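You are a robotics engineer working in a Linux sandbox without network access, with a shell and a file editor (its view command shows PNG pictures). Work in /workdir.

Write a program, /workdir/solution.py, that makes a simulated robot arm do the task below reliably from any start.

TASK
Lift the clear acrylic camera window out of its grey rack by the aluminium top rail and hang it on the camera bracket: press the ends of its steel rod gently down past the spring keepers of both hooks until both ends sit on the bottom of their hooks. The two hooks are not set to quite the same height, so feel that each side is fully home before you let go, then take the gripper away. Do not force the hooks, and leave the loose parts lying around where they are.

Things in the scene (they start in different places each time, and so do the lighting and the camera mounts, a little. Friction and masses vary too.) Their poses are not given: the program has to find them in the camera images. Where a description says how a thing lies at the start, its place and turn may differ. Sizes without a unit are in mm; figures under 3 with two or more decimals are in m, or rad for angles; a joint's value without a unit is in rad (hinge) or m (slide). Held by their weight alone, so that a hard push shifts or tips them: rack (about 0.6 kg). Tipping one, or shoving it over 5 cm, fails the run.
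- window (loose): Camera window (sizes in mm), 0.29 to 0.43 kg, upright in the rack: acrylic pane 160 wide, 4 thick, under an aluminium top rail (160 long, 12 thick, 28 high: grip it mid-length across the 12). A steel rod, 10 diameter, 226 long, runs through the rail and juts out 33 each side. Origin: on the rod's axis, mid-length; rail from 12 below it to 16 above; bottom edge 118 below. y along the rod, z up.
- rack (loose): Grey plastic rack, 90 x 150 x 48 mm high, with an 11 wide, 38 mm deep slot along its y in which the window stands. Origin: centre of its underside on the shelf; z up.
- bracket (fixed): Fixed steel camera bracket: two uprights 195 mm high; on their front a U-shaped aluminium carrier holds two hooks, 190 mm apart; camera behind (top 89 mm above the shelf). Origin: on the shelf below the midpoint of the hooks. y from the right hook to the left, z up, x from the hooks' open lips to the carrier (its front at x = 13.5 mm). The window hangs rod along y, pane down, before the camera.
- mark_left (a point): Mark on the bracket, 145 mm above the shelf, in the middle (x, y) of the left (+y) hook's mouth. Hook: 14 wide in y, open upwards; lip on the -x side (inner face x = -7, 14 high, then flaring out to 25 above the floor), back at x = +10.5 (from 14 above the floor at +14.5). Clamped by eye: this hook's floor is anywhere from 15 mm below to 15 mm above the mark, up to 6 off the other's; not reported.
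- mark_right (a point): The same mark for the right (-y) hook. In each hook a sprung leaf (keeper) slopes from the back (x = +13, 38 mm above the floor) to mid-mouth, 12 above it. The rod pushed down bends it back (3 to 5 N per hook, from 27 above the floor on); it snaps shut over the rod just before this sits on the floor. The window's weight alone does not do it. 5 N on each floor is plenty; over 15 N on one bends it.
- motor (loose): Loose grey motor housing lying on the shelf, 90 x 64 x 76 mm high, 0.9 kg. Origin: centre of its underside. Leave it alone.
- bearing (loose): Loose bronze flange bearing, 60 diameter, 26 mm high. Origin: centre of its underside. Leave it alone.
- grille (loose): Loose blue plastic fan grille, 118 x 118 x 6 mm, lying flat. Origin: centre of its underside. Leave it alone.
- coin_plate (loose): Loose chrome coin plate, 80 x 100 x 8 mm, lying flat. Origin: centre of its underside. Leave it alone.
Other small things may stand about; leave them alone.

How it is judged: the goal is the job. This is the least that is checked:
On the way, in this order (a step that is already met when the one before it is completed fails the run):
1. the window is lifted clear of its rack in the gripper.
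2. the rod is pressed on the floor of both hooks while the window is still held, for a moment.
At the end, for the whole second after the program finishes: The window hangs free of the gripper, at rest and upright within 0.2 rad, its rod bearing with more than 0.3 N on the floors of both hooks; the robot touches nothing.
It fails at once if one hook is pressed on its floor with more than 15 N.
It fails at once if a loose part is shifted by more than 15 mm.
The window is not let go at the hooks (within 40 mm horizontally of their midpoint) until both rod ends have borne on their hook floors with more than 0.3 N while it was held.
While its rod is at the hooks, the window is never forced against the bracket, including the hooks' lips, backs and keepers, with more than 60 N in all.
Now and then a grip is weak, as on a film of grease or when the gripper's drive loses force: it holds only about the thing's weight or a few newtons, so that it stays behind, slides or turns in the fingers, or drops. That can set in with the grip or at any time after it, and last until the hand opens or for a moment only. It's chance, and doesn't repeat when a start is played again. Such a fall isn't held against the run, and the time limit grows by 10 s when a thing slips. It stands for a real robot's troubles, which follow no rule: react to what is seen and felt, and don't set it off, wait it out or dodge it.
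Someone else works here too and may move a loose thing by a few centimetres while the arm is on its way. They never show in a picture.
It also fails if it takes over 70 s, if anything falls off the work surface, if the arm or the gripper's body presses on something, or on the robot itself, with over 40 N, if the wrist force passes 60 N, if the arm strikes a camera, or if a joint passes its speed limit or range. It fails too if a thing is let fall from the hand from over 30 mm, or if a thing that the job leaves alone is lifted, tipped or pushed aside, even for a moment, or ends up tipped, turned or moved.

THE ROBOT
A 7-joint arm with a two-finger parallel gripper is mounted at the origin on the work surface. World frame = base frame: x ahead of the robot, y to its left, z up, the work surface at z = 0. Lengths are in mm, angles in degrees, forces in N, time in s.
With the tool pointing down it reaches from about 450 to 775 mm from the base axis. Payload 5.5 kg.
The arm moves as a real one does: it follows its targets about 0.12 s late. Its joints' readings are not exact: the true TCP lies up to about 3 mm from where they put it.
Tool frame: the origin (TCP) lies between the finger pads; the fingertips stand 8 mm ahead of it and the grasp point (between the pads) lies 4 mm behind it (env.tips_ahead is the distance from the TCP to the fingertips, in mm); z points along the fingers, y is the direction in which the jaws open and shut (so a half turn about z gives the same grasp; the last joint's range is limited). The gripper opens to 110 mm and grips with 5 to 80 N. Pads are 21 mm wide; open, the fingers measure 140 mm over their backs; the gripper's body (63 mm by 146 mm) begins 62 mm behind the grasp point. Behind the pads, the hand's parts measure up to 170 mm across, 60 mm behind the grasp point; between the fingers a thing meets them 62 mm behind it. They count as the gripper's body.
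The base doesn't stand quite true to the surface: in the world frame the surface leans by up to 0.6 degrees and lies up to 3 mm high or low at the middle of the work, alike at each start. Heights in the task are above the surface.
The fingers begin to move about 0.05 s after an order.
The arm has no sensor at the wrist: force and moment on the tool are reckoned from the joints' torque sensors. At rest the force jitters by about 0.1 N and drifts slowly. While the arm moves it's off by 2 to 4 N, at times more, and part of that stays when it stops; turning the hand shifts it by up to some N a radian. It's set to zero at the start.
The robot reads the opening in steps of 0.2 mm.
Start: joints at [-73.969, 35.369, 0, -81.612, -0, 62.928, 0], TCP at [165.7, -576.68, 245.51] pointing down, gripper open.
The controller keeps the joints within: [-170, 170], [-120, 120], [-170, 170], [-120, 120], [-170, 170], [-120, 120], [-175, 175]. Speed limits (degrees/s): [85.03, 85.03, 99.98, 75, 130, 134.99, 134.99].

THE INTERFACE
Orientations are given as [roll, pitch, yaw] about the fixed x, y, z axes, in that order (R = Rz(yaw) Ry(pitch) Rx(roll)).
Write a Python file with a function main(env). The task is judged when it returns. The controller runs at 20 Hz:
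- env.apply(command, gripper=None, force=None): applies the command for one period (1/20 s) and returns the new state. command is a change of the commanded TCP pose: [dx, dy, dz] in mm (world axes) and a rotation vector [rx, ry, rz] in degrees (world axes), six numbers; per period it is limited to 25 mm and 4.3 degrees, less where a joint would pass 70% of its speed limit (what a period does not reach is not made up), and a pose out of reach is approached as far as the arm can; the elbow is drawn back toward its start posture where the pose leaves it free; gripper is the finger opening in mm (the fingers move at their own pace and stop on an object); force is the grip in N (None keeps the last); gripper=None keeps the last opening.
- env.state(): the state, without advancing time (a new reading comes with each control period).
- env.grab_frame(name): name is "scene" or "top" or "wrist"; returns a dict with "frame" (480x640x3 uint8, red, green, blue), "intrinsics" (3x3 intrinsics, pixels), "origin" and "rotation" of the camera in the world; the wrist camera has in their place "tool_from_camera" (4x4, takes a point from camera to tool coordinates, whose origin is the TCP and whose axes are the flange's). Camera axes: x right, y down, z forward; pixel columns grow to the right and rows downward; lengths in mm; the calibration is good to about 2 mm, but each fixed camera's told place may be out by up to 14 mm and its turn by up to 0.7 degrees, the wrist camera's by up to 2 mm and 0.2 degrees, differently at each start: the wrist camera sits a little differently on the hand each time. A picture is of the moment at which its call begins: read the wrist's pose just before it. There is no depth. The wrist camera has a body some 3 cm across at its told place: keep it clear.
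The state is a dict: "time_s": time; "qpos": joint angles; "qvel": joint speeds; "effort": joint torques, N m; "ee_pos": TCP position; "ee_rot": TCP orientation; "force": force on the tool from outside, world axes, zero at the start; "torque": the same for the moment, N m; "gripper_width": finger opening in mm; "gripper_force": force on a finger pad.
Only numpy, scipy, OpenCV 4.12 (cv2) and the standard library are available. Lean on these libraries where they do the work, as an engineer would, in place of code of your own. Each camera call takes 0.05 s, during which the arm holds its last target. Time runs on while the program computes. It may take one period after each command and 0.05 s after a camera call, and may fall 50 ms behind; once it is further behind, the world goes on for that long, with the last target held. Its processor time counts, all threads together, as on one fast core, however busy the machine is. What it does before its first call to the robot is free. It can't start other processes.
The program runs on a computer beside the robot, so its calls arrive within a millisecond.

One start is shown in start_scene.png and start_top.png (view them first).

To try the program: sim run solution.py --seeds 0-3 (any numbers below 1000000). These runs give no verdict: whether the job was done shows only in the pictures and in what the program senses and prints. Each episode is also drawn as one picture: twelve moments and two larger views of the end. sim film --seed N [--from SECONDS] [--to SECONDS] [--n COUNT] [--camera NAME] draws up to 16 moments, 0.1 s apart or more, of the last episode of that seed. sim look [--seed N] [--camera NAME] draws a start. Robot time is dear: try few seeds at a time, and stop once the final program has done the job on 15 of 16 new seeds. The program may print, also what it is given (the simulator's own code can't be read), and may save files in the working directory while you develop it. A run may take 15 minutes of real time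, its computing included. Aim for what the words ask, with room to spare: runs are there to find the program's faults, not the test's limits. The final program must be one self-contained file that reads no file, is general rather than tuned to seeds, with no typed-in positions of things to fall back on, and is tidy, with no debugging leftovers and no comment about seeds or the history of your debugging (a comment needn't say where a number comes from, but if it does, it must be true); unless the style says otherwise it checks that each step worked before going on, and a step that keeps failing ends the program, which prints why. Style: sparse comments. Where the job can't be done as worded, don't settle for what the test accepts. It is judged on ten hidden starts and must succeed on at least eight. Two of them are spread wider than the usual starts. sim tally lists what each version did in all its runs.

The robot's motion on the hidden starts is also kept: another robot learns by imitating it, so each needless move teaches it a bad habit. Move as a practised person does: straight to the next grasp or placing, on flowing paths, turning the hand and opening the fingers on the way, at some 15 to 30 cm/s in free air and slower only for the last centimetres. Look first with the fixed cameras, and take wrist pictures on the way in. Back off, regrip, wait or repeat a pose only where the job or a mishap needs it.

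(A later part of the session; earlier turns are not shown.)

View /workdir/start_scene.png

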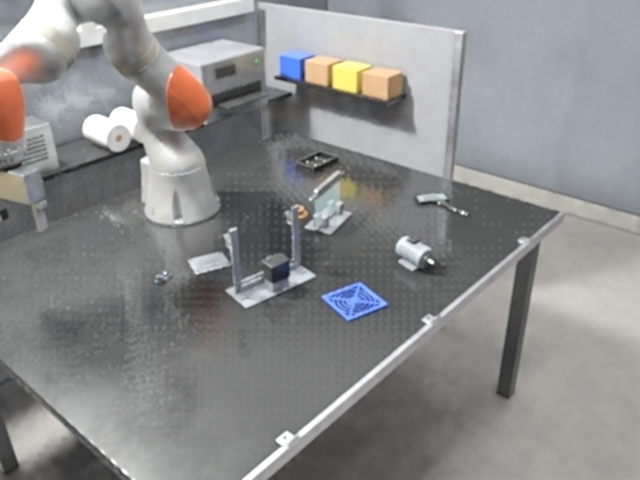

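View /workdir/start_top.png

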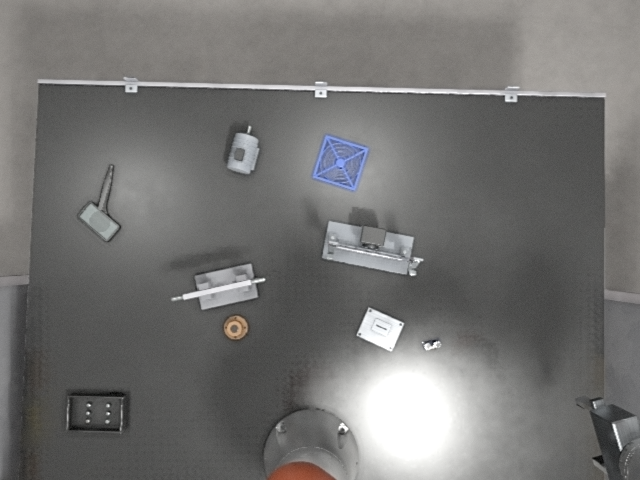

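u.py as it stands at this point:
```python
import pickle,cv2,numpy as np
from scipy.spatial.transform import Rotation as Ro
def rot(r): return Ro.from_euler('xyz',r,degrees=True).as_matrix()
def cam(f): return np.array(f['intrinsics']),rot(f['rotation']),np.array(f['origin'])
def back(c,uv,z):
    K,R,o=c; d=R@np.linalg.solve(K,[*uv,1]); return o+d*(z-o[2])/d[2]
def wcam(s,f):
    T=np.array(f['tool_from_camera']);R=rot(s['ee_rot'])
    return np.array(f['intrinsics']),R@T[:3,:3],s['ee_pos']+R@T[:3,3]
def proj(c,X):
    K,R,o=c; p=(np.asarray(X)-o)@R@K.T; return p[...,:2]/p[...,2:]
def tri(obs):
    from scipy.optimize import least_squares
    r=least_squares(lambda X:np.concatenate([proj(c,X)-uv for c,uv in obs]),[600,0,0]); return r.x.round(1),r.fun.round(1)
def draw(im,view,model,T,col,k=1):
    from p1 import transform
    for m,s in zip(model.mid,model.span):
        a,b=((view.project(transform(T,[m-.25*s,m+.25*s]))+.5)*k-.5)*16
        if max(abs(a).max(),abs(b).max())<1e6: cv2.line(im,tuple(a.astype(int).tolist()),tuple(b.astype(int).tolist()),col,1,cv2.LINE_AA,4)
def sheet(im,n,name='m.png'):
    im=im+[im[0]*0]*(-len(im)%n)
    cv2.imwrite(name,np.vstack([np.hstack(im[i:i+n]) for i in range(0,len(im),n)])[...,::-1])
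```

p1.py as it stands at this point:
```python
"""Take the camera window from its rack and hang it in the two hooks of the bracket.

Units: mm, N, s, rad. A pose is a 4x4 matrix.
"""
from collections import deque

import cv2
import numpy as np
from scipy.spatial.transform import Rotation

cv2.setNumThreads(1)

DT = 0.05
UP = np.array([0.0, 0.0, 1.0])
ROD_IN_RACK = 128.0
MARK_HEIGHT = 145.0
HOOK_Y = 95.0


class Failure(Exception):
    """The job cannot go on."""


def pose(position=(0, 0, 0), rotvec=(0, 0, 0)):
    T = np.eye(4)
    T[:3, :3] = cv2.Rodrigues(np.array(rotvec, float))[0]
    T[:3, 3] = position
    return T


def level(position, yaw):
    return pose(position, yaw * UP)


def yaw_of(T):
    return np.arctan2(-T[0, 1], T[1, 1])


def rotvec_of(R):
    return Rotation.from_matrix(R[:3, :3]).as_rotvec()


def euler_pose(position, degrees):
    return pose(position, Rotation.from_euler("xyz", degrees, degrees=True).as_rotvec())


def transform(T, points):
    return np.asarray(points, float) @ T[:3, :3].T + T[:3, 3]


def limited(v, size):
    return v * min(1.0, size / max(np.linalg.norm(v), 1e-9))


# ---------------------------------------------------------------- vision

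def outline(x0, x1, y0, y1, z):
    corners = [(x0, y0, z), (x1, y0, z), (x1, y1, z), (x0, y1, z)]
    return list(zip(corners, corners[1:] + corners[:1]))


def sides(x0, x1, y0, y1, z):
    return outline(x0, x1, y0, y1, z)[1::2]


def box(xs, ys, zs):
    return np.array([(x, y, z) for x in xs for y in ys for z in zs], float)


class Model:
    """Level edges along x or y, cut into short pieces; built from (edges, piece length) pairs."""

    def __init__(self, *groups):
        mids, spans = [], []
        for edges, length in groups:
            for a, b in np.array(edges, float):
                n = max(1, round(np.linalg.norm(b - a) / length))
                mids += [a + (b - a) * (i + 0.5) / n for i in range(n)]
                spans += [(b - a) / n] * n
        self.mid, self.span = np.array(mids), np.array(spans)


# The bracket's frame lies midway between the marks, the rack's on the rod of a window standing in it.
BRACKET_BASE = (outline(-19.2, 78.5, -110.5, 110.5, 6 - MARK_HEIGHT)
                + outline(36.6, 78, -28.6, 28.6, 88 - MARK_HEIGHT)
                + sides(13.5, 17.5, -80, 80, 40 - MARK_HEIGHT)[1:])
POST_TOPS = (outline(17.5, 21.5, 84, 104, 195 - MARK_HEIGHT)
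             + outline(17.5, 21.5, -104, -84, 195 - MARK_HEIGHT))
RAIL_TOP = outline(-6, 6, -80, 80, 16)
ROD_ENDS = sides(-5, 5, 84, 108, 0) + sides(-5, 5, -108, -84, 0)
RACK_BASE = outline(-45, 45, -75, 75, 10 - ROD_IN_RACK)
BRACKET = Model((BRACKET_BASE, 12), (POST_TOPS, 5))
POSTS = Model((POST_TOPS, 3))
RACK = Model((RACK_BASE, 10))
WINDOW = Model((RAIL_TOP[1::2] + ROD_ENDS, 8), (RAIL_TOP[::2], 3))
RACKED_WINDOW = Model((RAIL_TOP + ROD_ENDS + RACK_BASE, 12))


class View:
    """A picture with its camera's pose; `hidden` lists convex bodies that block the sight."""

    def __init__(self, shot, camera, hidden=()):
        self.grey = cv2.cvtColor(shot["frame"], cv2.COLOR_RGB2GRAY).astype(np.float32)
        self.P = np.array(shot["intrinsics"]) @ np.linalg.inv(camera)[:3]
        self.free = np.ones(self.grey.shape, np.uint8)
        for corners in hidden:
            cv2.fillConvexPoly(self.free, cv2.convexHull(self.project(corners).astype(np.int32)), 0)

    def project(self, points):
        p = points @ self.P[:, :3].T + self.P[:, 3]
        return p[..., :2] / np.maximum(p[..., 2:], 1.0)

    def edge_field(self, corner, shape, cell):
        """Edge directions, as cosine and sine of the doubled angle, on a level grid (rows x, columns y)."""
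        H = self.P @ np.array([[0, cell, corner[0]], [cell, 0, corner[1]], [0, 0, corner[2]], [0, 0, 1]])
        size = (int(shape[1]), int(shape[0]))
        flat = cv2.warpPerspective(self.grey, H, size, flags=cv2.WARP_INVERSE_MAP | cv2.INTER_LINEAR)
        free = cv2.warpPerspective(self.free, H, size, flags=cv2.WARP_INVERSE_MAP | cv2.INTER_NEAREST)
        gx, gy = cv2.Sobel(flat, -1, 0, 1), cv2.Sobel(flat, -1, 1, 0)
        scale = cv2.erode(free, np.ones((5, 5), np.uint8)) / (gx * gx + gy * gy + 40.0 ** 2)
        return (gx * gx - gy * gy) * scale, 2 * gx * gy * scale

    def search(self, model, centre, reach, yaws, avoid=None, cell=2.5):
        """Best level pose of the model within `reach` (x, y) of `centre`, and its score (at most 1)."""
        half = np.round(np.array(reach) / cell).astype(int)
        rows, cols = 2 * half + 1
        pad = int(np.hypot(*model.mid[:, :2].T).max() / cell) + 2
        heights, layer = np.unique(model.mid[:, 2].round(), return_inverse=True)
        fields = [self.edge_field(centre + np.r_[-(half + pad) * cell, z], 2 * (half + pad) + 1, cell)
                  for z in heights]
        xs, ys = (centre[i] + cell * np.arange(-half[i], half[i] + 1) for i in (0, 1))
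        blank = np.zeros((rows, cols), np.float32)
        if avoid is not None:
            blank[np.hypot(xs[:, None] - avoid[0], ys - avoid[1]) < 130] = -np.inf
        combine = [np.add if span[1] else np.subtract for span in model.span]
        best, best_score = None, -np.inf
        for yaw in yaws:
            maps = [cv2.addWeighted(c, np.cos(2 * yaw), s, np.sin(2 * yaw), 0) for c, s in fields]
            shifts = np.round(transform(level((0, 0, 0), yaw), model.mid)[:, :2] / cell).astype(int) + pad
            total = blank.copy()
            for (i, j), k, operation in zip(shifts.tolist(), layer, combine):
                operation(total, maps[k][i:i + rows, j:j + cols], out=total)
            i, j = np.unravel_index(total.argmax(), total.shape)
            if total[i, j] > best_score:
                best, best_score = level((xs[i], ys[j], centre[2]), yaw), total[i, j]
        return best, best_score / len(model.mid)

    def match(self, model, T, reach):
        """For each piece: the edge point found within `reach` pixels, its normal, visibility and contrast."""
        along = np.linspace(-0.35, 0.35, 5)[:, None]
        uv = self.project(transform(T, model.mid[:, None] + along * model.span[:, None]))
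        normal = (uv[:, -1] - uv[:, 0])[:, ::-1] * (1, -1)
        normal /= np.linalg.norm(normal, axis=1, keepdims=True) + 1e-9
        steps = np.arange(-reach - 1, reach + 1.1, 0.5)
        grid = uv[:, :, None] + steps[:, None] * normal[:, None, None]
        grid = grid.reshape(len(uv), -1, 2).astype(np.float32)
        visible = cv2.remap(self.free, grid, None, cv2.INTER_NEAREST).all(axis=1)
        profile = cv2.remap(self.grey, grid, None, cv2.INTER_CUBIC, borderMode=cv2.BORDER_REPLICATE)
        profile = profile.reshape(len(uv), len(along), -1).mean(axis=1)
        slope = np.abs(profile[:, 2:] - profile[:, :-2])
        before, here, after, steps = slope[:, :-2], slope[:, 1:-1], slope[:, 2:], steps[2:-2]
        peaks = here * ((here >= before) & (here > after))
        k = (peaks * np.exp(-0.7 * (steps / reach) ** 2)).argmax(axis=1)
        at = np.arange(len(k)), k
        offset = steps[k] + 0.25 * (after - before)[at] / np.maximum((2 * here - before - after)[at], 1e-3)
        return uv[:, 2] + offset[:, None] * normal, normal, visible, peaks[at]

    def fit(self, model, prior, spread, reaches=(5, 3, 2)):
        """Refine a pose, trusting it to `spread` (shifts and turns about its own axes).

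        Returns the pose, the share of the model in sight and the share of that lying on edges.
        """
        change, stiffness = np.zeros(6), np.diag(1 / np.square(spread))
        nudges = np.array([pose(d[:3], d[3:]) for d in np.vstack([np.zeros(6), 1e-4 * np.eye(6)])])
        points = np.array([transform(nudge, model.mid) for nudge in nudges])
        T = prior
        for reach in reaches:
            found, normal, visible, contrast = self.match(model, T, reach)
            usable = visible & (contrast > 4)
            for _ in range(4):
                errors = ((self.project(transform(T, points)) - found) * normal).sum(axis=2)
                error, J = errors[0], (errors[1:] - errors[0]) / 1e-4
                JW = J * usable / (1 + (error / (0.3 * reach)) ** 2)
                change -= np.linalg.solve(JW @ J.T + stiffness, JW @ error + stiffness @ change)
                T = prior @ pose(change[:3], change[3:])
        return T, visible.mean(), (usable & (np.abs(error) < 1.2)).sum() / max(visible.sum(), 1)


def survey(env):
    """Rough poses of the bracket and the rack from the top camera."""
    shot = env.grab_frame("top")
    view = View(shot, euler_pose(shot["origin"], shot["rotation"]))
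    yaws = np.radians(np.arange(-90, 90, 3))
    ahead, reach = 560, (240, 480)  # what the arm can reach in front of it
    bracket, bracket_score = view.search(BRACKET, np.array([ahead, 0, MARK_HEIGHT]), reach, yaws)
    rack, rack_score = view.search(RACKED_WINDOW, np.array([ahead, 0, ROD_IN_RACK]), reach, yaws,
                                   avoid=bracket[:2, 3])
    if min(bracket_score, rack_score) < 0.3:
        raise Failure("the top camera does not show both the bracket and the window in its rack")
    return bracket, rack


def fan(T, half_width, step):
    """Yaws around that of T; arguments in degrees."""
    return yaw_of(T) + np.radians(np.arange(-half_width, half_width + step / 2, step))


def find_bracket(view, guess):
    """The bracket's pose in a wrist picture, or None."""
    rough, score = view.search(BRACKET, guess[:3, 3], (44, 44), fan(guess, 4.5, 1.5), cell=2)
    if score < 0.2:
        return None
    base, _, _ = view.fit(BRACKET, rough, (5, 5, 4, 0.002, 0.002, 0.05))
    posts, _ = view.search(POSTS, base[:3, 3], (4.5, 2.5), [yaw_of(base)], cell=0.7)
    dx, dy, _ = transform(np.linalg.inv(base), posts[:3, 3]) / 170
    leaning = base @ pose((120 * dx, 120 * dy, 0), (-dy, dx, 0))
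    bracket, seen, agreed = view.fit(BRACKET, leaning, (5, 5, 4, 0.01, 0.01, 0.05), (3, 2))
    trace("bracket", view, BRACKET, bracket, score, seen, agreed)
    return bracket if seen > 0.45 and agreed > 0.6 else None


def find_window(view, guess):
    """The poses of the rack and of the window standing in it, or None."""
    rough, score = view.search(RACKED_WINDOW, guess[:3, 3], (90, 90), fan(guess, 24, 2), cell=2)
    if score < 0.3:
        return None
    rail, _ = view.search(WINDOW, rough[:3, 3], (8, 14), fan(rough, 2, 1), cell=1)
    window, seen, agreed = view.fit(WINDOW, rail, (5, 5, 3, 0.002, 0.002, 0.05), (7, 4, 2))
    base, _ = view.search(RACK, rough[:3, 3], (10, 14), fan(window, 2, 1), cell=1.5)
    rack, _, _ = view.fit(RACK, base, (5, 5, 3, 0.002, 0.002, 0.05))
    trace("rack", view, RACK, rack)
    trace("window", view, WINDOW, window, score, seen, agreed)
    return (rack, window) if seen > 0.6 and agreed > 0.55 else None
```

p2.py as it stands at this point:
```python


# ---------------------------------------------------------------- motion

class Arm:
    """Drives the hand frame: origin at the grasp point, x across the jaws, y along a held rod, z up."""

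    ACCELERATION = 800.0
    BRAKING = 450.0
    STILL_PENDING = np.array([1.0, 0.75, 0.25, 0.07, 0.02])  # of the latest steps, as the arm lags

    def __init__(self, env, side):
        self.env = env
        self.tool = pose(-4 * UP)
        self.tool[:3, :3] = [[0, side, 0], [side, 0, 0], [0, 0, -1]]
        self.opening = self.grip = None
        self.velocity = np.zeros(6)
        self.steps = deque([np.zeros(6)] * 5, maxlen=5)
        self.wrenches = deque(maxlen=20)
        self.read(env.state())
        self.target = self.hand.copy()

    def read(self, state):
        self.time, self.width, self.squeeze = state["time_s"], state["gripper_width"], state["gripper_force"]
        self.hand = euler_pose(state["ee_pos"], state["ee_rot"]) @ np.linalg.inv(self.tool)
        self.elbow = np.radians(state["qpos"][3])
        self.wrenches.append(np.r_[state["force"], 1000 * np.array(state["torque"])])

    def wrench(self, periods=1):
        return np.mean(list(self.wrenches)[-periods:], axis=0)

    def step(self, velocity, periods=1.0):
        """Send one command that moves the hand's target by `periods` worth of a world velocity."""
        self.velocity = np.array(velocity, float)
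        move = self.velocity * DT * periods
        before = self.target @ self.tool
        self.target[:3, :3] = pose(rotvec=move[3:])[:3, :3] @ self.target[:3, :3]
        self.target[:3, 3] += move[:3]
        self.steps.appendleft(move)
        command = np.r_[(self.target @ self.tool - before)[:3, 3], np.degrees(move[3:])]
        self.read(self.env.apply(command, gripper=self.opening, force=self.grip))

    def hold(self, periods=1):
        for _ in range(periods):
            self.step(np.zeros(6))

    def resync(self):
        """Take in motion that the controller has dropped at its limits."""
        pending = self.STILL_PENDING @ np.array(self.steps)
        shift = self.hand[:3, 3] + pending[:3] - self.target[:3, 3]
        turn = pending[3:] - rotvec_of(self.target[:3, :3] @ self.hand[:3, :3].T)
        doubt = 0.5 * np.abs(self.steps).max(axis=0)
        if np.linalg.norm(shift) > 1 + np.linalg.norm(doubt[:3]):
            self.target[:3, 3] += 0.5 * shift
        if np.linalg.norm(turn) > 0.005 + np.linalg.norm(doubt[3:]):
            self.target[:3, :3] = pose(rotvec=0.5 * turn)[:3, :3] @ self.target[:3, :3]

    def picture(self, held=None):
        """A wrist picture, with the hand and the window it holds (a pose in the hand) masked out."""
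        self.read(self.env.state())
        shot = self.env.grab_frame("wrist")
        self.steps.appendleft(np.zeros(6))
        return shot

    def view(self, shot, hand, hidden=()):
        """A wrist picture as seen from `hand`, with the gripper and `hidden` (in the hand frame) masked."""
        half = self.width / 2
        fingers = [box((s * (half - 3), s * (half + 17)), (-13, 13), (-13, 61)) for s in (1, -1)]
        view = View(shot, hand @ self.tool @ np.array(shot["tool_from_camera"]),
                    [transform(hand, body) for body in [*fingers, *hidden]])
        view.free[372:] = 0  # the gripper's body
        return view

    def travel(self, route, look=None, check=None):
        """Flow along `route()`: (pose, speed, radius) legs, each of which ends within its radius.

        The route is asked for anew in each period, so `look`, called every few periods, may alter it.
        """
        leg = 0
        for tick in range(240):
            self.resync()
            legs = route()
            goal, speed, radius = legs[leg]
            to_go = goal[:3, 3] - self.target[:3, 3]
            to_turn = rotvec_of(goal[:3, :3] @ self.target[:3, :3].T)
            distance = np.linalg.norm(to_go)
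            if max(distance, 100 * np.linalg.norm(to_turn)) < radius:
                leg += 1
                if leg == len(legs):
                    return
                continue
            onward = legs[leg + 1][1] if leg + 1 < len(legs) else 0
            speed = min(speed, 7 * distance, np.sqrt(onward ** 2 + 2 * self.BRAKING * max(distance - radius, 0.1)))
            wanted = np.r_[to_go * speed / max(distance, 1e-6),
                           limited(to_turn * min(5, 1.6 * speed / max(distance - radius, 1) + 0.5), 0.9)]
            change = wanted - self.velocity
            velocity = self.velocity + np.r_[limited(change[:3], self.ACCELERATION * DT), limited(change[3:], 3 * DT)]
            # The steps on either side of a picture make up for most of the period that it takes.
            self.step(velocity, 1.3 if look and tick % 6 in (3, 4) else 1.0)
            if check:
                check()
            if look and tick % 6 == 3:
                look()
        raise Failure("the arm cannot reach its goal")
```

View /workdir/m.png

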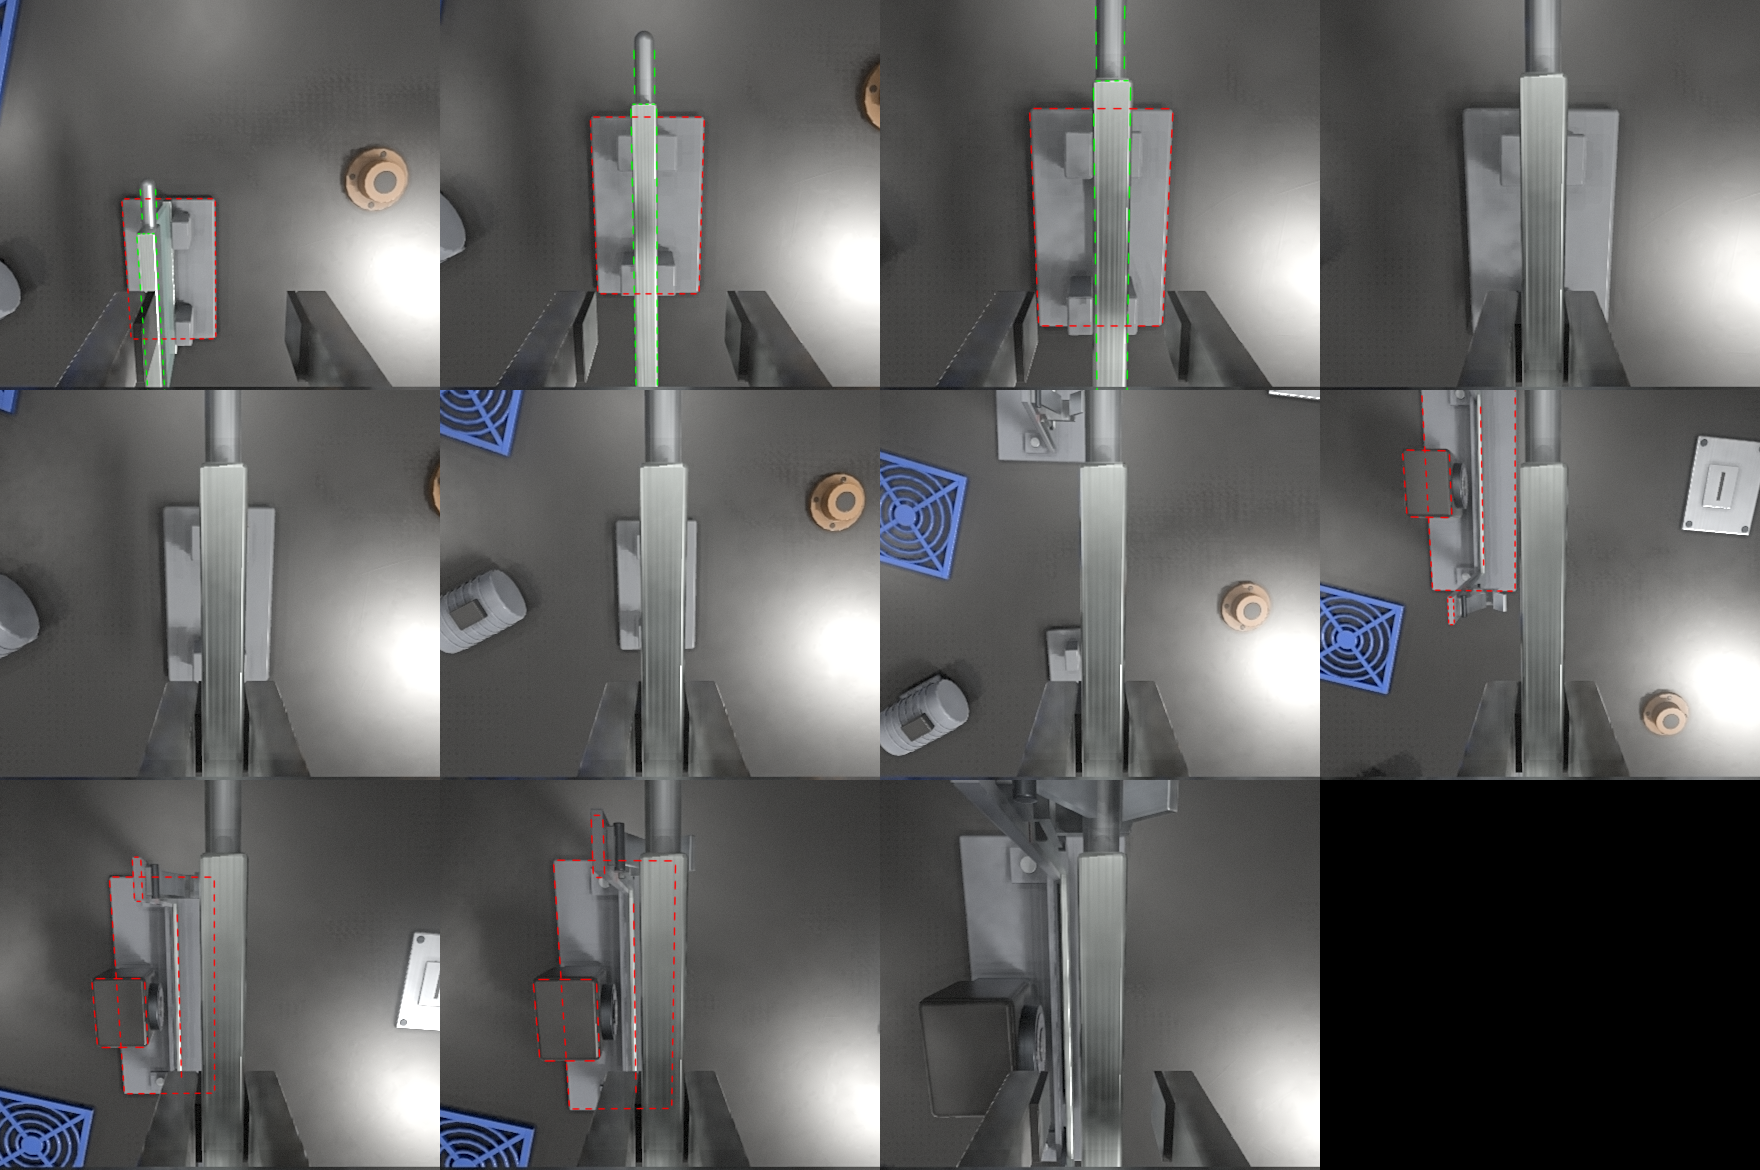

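```bash
cd /workdir; cat > t3.py <<'E'
import sys; from u import *; from p1 import *
np.set_printoptions(precision=2,suppress=True,linewidth=200)
L=pickle.load(open(f'd/L{sys.argv[1]}.pkl','rb'));tool=pose(-4*UP);tool[:3,:3]=[[0,1,0],[1,0,0],[0,0,-1]]
M=Model((sides(-6,6,-78,10,15.5),4),(RAIL_TOP[:1],3));T=pose((0,0,8));out=[]
for n,s,sh in L['shots']:
    if s['gripper_width']>13: continue
    v=View(sh,tool@sh['tool_from_camera']);v.free[285:]=0
    F,a,b=v.fit(M,T,(2,5,10,.2,.001,.01));print('%.2f'%s['time_s'],F[:3,3],np.degrees(rotvec_of(F)),'%.2f %.2f'%(a,b))
    out.append(cv2.resize(sh['frame'][50:330,290:356],None,fx=3,fy=3,interpolation=cv2.INTER_CUBIC))
sheet(out[::2],9)
E
python3 t3.py 476028
```

View /workdir/m.png

```text
5.97 [ 1.12 -0.96  0.46] [ 9.79  0.   -0.55] 0.67 0.72
6.22 [ 1.18 -1.01 -0.53] [ 8.67  0.   -0.61] 0.69 0.94
6.83 [ 0.42 -0.35  5.67] [-3.44  0.    0.31] 0.62 0.63
7.17 [ 0.76 -1.52 -3.85] [-0.87  0.    0.38] 0.67 0.91
7.47 [ 0.02  0.76 14.65] [-2.98  0.    0.42] 0.58 0.86
7.83 [ 0.62  0.98 11.01] [5.89 0.   0.91] 0.62 0.77
8.18 [ 0.25 -0.37  8.21] [-4.11  0.    0.42] 0.58 0.50
8.53 [ 0.37 -0.12  8.35] [-4.22  0.    0.31] 0.58 0.50
8.88 [ 1.36 -0.33  4.5 ] [-0.74  0.    0.23] 0.62 0.90
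9.47 [1.09 0.25 8.98] [-2.82  0.    0.18] 0.58 0.50
9.82 [ 1.29 -0.    4.95] [-0.19  0.    0.25] 0.62 0.77
10.12 [ 1.31 -0.44  4.48] [-0.15  0.    0.25] 0.62 0.67
10.47 [ 1.31 -0.13  4.36] [-0.72  0.    0.23] 0.62 0.60
28.77 [0.74 0.61 7.72] [ 6.02  0.   -0.59] 0.62 0.53
```

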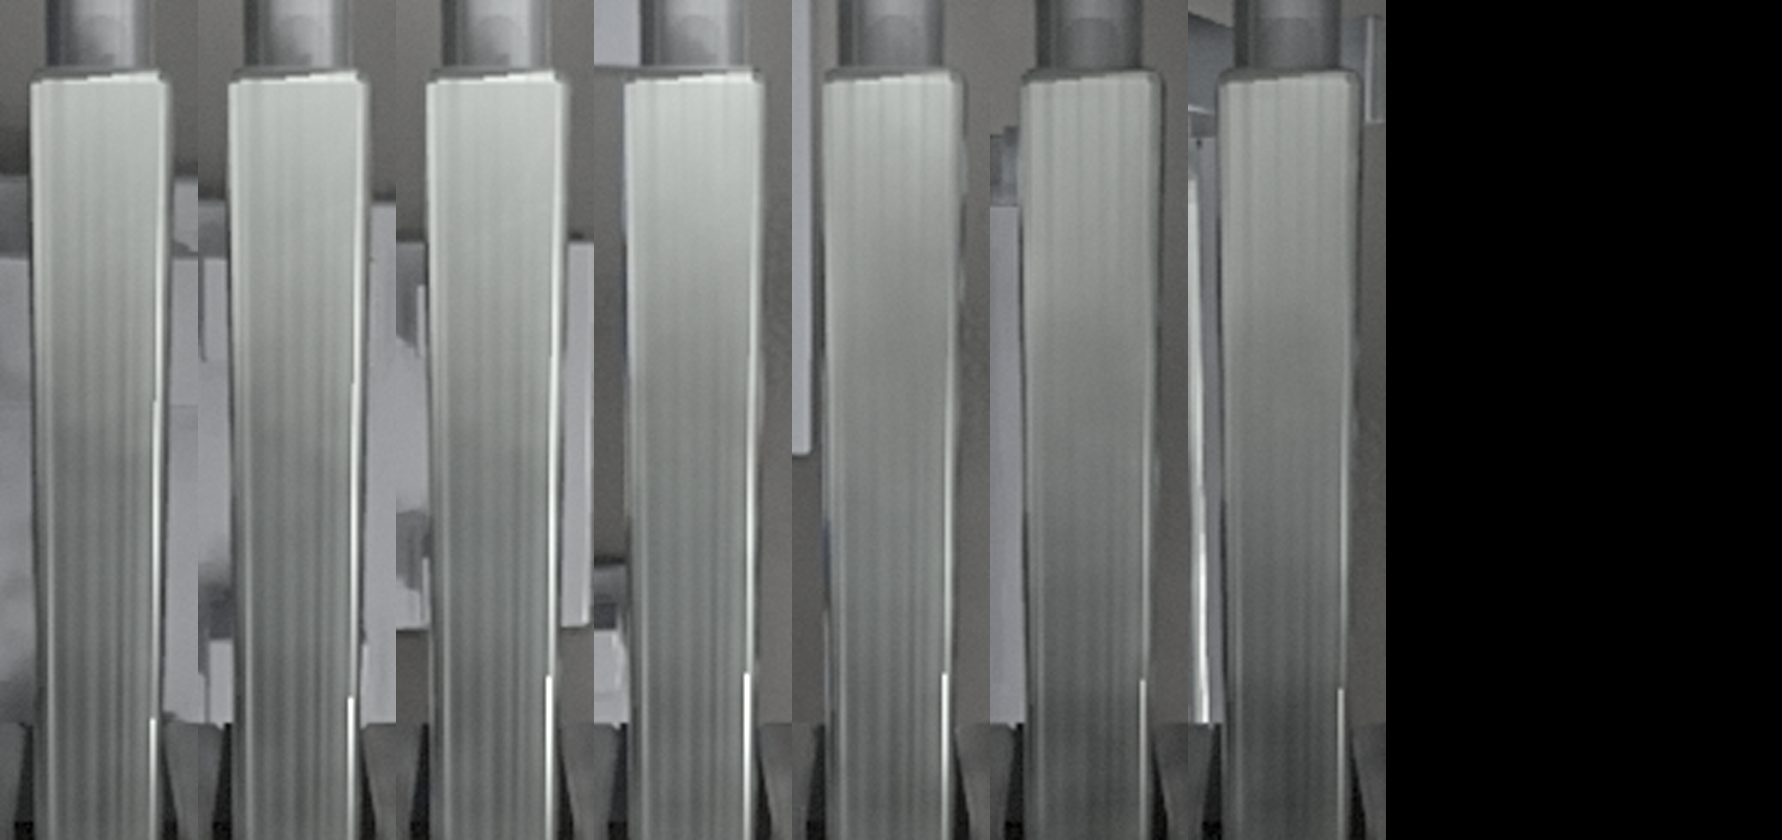

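```bash
cd /workdir; python3 - <<'E'
s=open('p1.py').read()
a=s.index("    rail, _ = view.search(WINDOW");b=s.index('    trace("rack"')
s=s[:a]+'''    base, _ = view.search(RACK, rough[:3, 3], (10, 14), fan(rough, 3, 1), cell=1.5)
    rack, rack_seen, rack_agreed = view.fit(RACK, base, (5, 5, 3, 0.002, 0.002, 0.05))
    rail, _ = view.search(WINDOW, rack[:3, 3], (12, 14), fan(rough, 2, 1), cell=1)
    window, seen, agreed = view.fit(WINDOW, rail, (5, 5, 0.1, 0.002, 0.002, 0.05), (7, 4, 2))
'''+s[b:]
s=s.replace('trace("rack", view, RACK, rack)','trace("rack", view, RACK, rack, rack_seen, rack_agreed)')
s=s.replace("if seen > 0.6 and agreed > 0.55 else","if min(seen, rack_seen) > 0.55 and min(agreed, rack_agreed) > 0.5 else")
s=s.replace('''class Failure(Exception):
    """The job cannot go on."""
''','''class Failure(Exception):
    """The job cannot go on."""


class Regrip(Exception):
    """The window has to be gripped anew."""
''')
s+='''

class HeldWindow:
    """Follows the window's pose in the hand by the end of the rail that lies under the wrist camera."""

    def __init__(self, view, expected, side):
        self.first, _, _ = view.fit(WINDOW, expected, (2, 4, 0.05, 0.001, 0.001, 0.001), (10, 5, 3))
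        self.pose = self.first
        self.end = transform(self.first, (0, -80 * side, 16))
        self.pixel = view.project(self.end)
        self.picture = self.detail(view)
        self.slipped = False

    @staticmethod
    def detail(view):
        return cv2.GaussianBlur(view.grey, (0, 0), 0.8) - cv2.GaussianBlur(view.grey, (0, 0), 2.0)

    def update(self, view):
        area = cv2.getRectSubPix(self.detail(view), (81, 141), tuple(self.pixel))
        matches = []
        for scale in np.arange(0.78, 1.3, 0.01):
            warp = np.c_[scale * np.eye(2), (22, 10) - scale * self.pixel]
            patch = cv2.warpAffine(self.picture, warp, (45, 45))
            _, score, _, corner = cv2.minMaxLoc(cv2.matchTemplate(area, patch, cv2.TM_CCOEFF_NORMED))
            matches.append((score, scale, corner))
        score, scale, corner = max(matches)
        shift = np.add(corner, (22 - 40, 10 - 70))
        depth = (view.P @ np.r_[self.end, 1])[2] / scale
        moved = np.linalg.solve(view.P[:, :3], depth * np.r_[self.pixel + shift, 1] - view.P[:, 3]) - self.end
        if score > 0.5 and abs(shift[1]) >= 2 and np.linalg.norm(moved) > 2.5:
            _, y, z = self.end - self.first[:3, 3]
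            roll = np.clip(-moved[1] / z, -0.2, 0.2)
            self.pose = self.first @ pose((0, 0, moved[2] - y * roll), (roll, 0, 0))
            self.slipped = True
        trace("held", view, WINDOW, self.pose, score, scale, *shift, *moved)
'''
open('p1.py','w').write(s)
s=open('p2.py').read()
s=s.replace("[1.0, 0.75, 0.25, 0.07, 0.02]","[1.0, 0.68, 0.3, 0.1, 0.05]")
s=s.replace('''    def picture(self, held=None):
        """A wrist picture, with the hand and the window it holds (a pose in the hand) masked out."""
''','''    def stop(self):
        while np.abs(self.velocity[:3]).max() > 20:
            self.step(0.4 * self.velocity)
        self.hold()

    def picture(self):
''').replace('''        self.elbow = np.radians(state["qpos"][3])\n''','')
open('p2.py','w').write(s)
E
cat > p3.py <<'E'


# ---------------------------------------------------------------- the job

OPENING = 50
GRIP, HARD_GRIP = 60, 80
GRASP_HEIGHT = 1.0  # above the rod's axis
MOMENT_ARM = 170.0  # from the rod up to the point about which the arm reports moments


def beside(T, x=0.0, z=0.0):
    """The level pose at an offset from T."""
    return level(T[:3, 3], yaw_of(T)) @ pose((x, 0, z))


def apart(A, B):
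    return np.linalg.norm((A - B)[:2, 3])


def camera_side(*places):
    """Which of the two equal grasps to use: +1, the nearer to the start, unless the last joint runs out."""
    last_joint = [np.pi / 2 + np.arctan2(T[1, 3], T[0, 3]) - yaw_of(T) for T in places]
    return 1 if max(last_joint) < np.radians(168) else -1


class Job:
    def __init__(self, env):
        self.bracket, self.rack = survey(env)
        self.window = self.rack
        self.side = camera_side(self.bracket, self.rack)
        self.arm = Arm(env, self.side)
        self.sightings = []
        self.held = None

    def run(self):
        for _ in range(4):
            try:
                self.reach()
                self.grasp()
                self.carry()
                self.press()
                self.let_go()
                return
            except Regrip as reason:
                print(f"Gripping again: {reason}.")
        raise Failure("the window could not be held in four tries")

    def reach(self):
        """Swing over to the rack and down onto the rail, steering by wrist pictures."""
        arm = self.arm
        arm.opening = OPENING
        start, rest, misses, seen = arm.target.copy(), None, 0, False
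        far = apart(start, self.window) > 100
        bend = (start[:3, 3] + self.window[:3, 3]) / 2
        bend[:2] *= max(1, 510 / np.linalg.norm(bend[:2]))
        bend[2] = ROD_IN_RACK + 130

        def route():
            legs = [(level(bend, yaw_of(self.window)), 280, 150)] if far else []
            legs.append((beside(self.window, z=130 if far else 90), 260, 55 if seen else 0))
            return legs + [(beside(self.window, z=42), 180, 7), (beside(self.window, z=GRASP_HEIGHT), 80, 0.6)]

        def look():
            nonlocal seen, misses
            if apart(arm.hand, self.window) < 130 and arm.hand[2, 3] > self.window[2, 3] + 36:
                found = find_window(arm.view(arm.picture(), arm.hand), self.rack)
                if found:
                    (self.rack, self.window), seen = found, True
                elif not seen and (misses := misses + 1) > 10:
                    raise Failure("the window is not to be seen in its rack")

        def check():
            nonlocal rest
            if rest is None or arm.hand[2, 3] > self.window[2, 3] + 45:
                rest = arm.wrench(4)
            elif (arm.wrench() - rest)[2] > 10:
                arm.step(np.r_[(arm.hand - arm.target)[:3, 3] / DT, 0, 0, 0])
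                arm.hold()
                raise Regrip("the fingers met something on the way down")

        arm.travel(route, look, check)

    def grasp(self):
        arm = self.arm
        arm.opening, arm.grip = 0, GRIP
        for _ in range(20):
            before = arm.width
            arm.hold()
            if arm.width < 25 and abs(arm.width - before) < 0.3:
                break
        if abs(arm.width - 12) > 1.5:
            self.open_hand()
            raise Regrip("the fingers did not close on the rail")
        expected = pose((0, 0, self.window[2, 3] - arm.hand[2, 3]))
        self.held = HeldWindow(arm.view(arm.picture(), np.eye(4)), expected, self.side)

    def open_hand(self):
        self.arm.opening = OPENING
        for _ in range(30):
            self.arm.hold()
            if self.arm.width > 30:
                return
        raise Failure("the gripper does not open")

    def hand_for(self, window):
        return window @ np.linalg.inv(self.held.pose)

    def carry(self):
        """Lift the window, take it over the uprights and lower it to just above the hooks."""
        arm, held = self.arm, self.held
        start = arm.target @ held.pose
        span = apart(start, self.bracket)
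        crest = beside(start, z=212)
        crest[:2, 3] += (self.bracket - start)[:2, 3] / span * np.clip(span - 250, 0, 130)
        misses = 0

        def route():
            legs = [(beside(start, z=85), 160, 25),
                    (crest, 240, 35),
                    (beside(self.bracket, x=-42, z=195), 240, 30 if self.sightings else 0),
                    (beside(self.bracket, x=-12, z=92), 200, 14),
                    (beside(self.bracket, z=66), 100, 4)]
            return [(self.hand_for(goal), speed, radius) for goal, speed, radius in legs]

        def look():
            nonlocal misses
            shot = arm.picture()
            held.update(arm.view(shot, np.eye(4)))
            if apart(arm.hand, self.bracket) < 130 and arm.hand[2, 3] > self.bracket[2, 3] + 85:
                hidden = transform(held.pose, box((-7.5, 7.5), (-115, 115), (-120, 17)))
                found = find_bracket(arm.view(shot, arm.hand, [hidden]), self.bracket)
                if found is not None:
                    self.sightings.append(np.r_[found[:3, 3], yaw_of(found)])
                    *position, yaw = np.median(self.sightings[-3:], axis=0)
                    self.bracket = level(position, yaw)
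                elif not self.sightings and (misses := misses + 1) > 10:
                    raise Failure("the wrist camera does not find the bracket")

        def check():
            over_rack = apart(arm.hand, start) < 40
            if arm.width < 8:
                arm.stop()
                self.open_hand()
                if over_rack:
                    raise Regrip("the window slid out of the fingers at the rack")
                raise Failure("the window slid out of the fingers and fell")
            if held.slipped or arm.squeeze < GRIP / 2:
                arm.grip = HARD_GRIP
                if over_rack:
                    self.put_back(start)
                    raise Regrip("the grip was weak")

        arm.travel(route, look, check)

    def put_back(self, place):
        """Stand a badly held window in its rack again."""
        arm = self.arm
        arm.stop()
        self.open_hand()

    def loads(self, tare, periods=1):
        """Forces on the rod: along the bracket's x, upwards, and half the left end's excess over the right."""
        force, moment = (self.arm.wrench(periods) - tare).reshape(2, 3) @ self.bracket[:3, :3]
        return -moment[1] / MOMENT_ARM, force[2], (moment[0] - MOMENT_ARM * force[1]) / (2 * HOOK_Y)

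    def press(self):
        """Feel for the keepers, push through them and settle both ends of the rod on the hooks' floors."""
        arm, axes = self.arm, self.bracket[:3, :3]

        def move(down, across=0.0, roll=0.0):
            arm.step(np.r_[axes @ (across, 0, -down), axes @ (roll, 0, 0)])

        goal = self.hand_for(self.bracket)
        free = []
        while True:
            speed = max(25, -0.7 * arm.velocity[2])
            arm.step(np.r_[6 * (goal - arm.target)[:2, 3], -speed, 6 * rotvec_of(goal @ np.linalg.inv(arm.target))])
            free.append(arm.wrench())
            if len(free) > 5:
                tare = np.mean(free[2:-2], axis=0)
                sideways, load, _ = self.loads(tare)
                if abs(sideways) > 1.3 or load > 5:
                    break
            if arm.hand[2, 3] < goal[2, 3] - 2:
                raise Failure("the rod did not meet the keepers")
        touch = arm.hand[2, 3]
        print("touch", arm.time, touch - goal[2, 3], tare.round(1), self.loads(tare))

        heights, history, steady = [], [], 0
        for _ in range(400):
            sideways, load, excess = self.loads(tare)
            depth = touch - arm.target[2, 3]
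            rise = load - history[-1] if history else 0.0
            heights.append(arm.hand[2, 3])
            history.append(load)
            across = np.clip(sideways - 1.0, 0, 3)
            if depth < 13 and load < 14:
                move(12, across)
                continue
            # The keepers yield and the floors do not: ask for more than it took to get this far.
            earlier = [f for z, f in zip(heights, history) if z > heights[-1] + 1.0]
            wanted = np.clip(np.mean(earlier[-4:] or [0]) + 7, 12, 17)
            lack = wanted - load - 1.5 * rise
            down = np.clip(lack * (0.1 + 0.035 * abs(lack)), -2.5, np.interp(depth, (13, 17), (6, 2.5)))
            uneven = excess - np.clip(excess, -0.6, 0.6)
            move(down, across, np.clip(2.5 * uneven, -6, 6) / (2 * HOOK_Y) * (depth > 16))
            steady = steady + 1 if load > wanted - 2 and abs(excess) < 1.3 else 0
            if steady >= 8 and heights[-8] - heights[-1] < 0.12:
                print("home", arm.time, depth, self.loads(tare, 6), max(history), wanted)
                return
        raise Failure("the rod does not come to rest on the floors of both hooks")

    def let_go(self):
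        arm = self.arm
        seat = beside(arm.hand @ self.held.pose)
        self.open_hand()
        arm.travel(lambda: [(beside(seat, z=110), 200, 2)])
        view = arm.view(arm.picture(), arm.hand)
        found, score = view.search(WINDOW, seat[:3, 3], (8, 10), fan(seat, 2, 1), cell=1.5)
        trace("end", view, WINDOW, found, score)
        if score < 0.2:
            raise Failure("the window is not to be seen on the hooks")


def main(env):
    try:
        Job(env).run()
        print("The window hangs in both hooks.")
    except Failure as reason:
        print(f"Stopped: {reason}.")
E
cat > mk.sh <<'E'
cat p1.py p2.py p3.py dev.py > run.py
E
sh mk.sh; sim run run.py --seeds 2-5
```

```text
seed 2: ran (29.48 s, 0.13 s of it while the program computed)
  peaks (forces smoothed over 0.04 s; joint_speed as a share of its limit): {'wrist_N': 40.68, 'joint_speed': 0.51}
  printed:
    touch 8.1833 62.99669337389378 [  -6.4  -10.3   16.  -602.8  958.6  284.7] (np.float64(-1.3967590347914014), np.float64(13.851235042913451), np.float64(5.036596602174513))
    Stopped: the rod does not come to rest on the floors of both hooks.
    log 480763 t=28.2
seed 3: ran (13.87 s, 0.22 s of it while the program computed)
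  peaks (forces smoothed over 0.04 s; joint_speed as a share of its limit): {'wrist_N': 6.7, 'joint_speed': 0.41}
  printed:
    Stopped: the rod did not meet the keepers.
    log 508442 t=12.6
seed 4: ran (16.12 s, 0.17 s of it while the program computed)
  peaks (forces smoothed over 0.04 s; joint_speed as a share of its limit): {'wrist_N': 9.71, 'joint_speed': 0.65}
  printed:
    touch 10.0167 30.90556660459555 [   1.     2.9   -2.9  397.3 -160.6   67.7] (np.float64(-7.3845361125045805), np.float64(4.088761872431402), np.float64(0.6346631222044681))
    home 13.7667 19.784223416495536 (np.float64(-2.4022926234887176), np.float64(11.100618953253537), np.float64(-0.22212708822911598)) 11.474799514576485 12.0
    The window hangs in both hooks.
    log 494165 t=14.8
seed 5: ran (27.42 s, 0.17 s of it while the program computed)
  peaks (forces smoothed over 0.04 s; joint_speed as a share of its limit): {'wrist_N': 14.28, 'joint_speed': 0.65}
  printed:
    touch 8.975 59.1248595378689 [   1.9   -0.8   -2.2 -328.9 -356.5  291. ] (np.float64(1.3620173708486527), np.float64(-0.4503376817552107), np.float64(-0.09597115384330086))
    home 25.075 48.74070921541838 (np.float64(-1.7764478953930456), np.float64(11.050996049306807), np.float64(-0.33228452771225864)) 11.215029415301284 12.0
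    The window hangs in both hooks.
    log 483734 t=26.1
seed 2 drawn, picture: /workdir/pics/film_8_2.png
seed 3 drawn, picture: /workdir/pics/film_8_3.png
seed 4 drawn, picture: /workdir/pics/film_8_4.png
seed 5 drawn, picture: /workdir/pics/film_8_5.png
4 run
```

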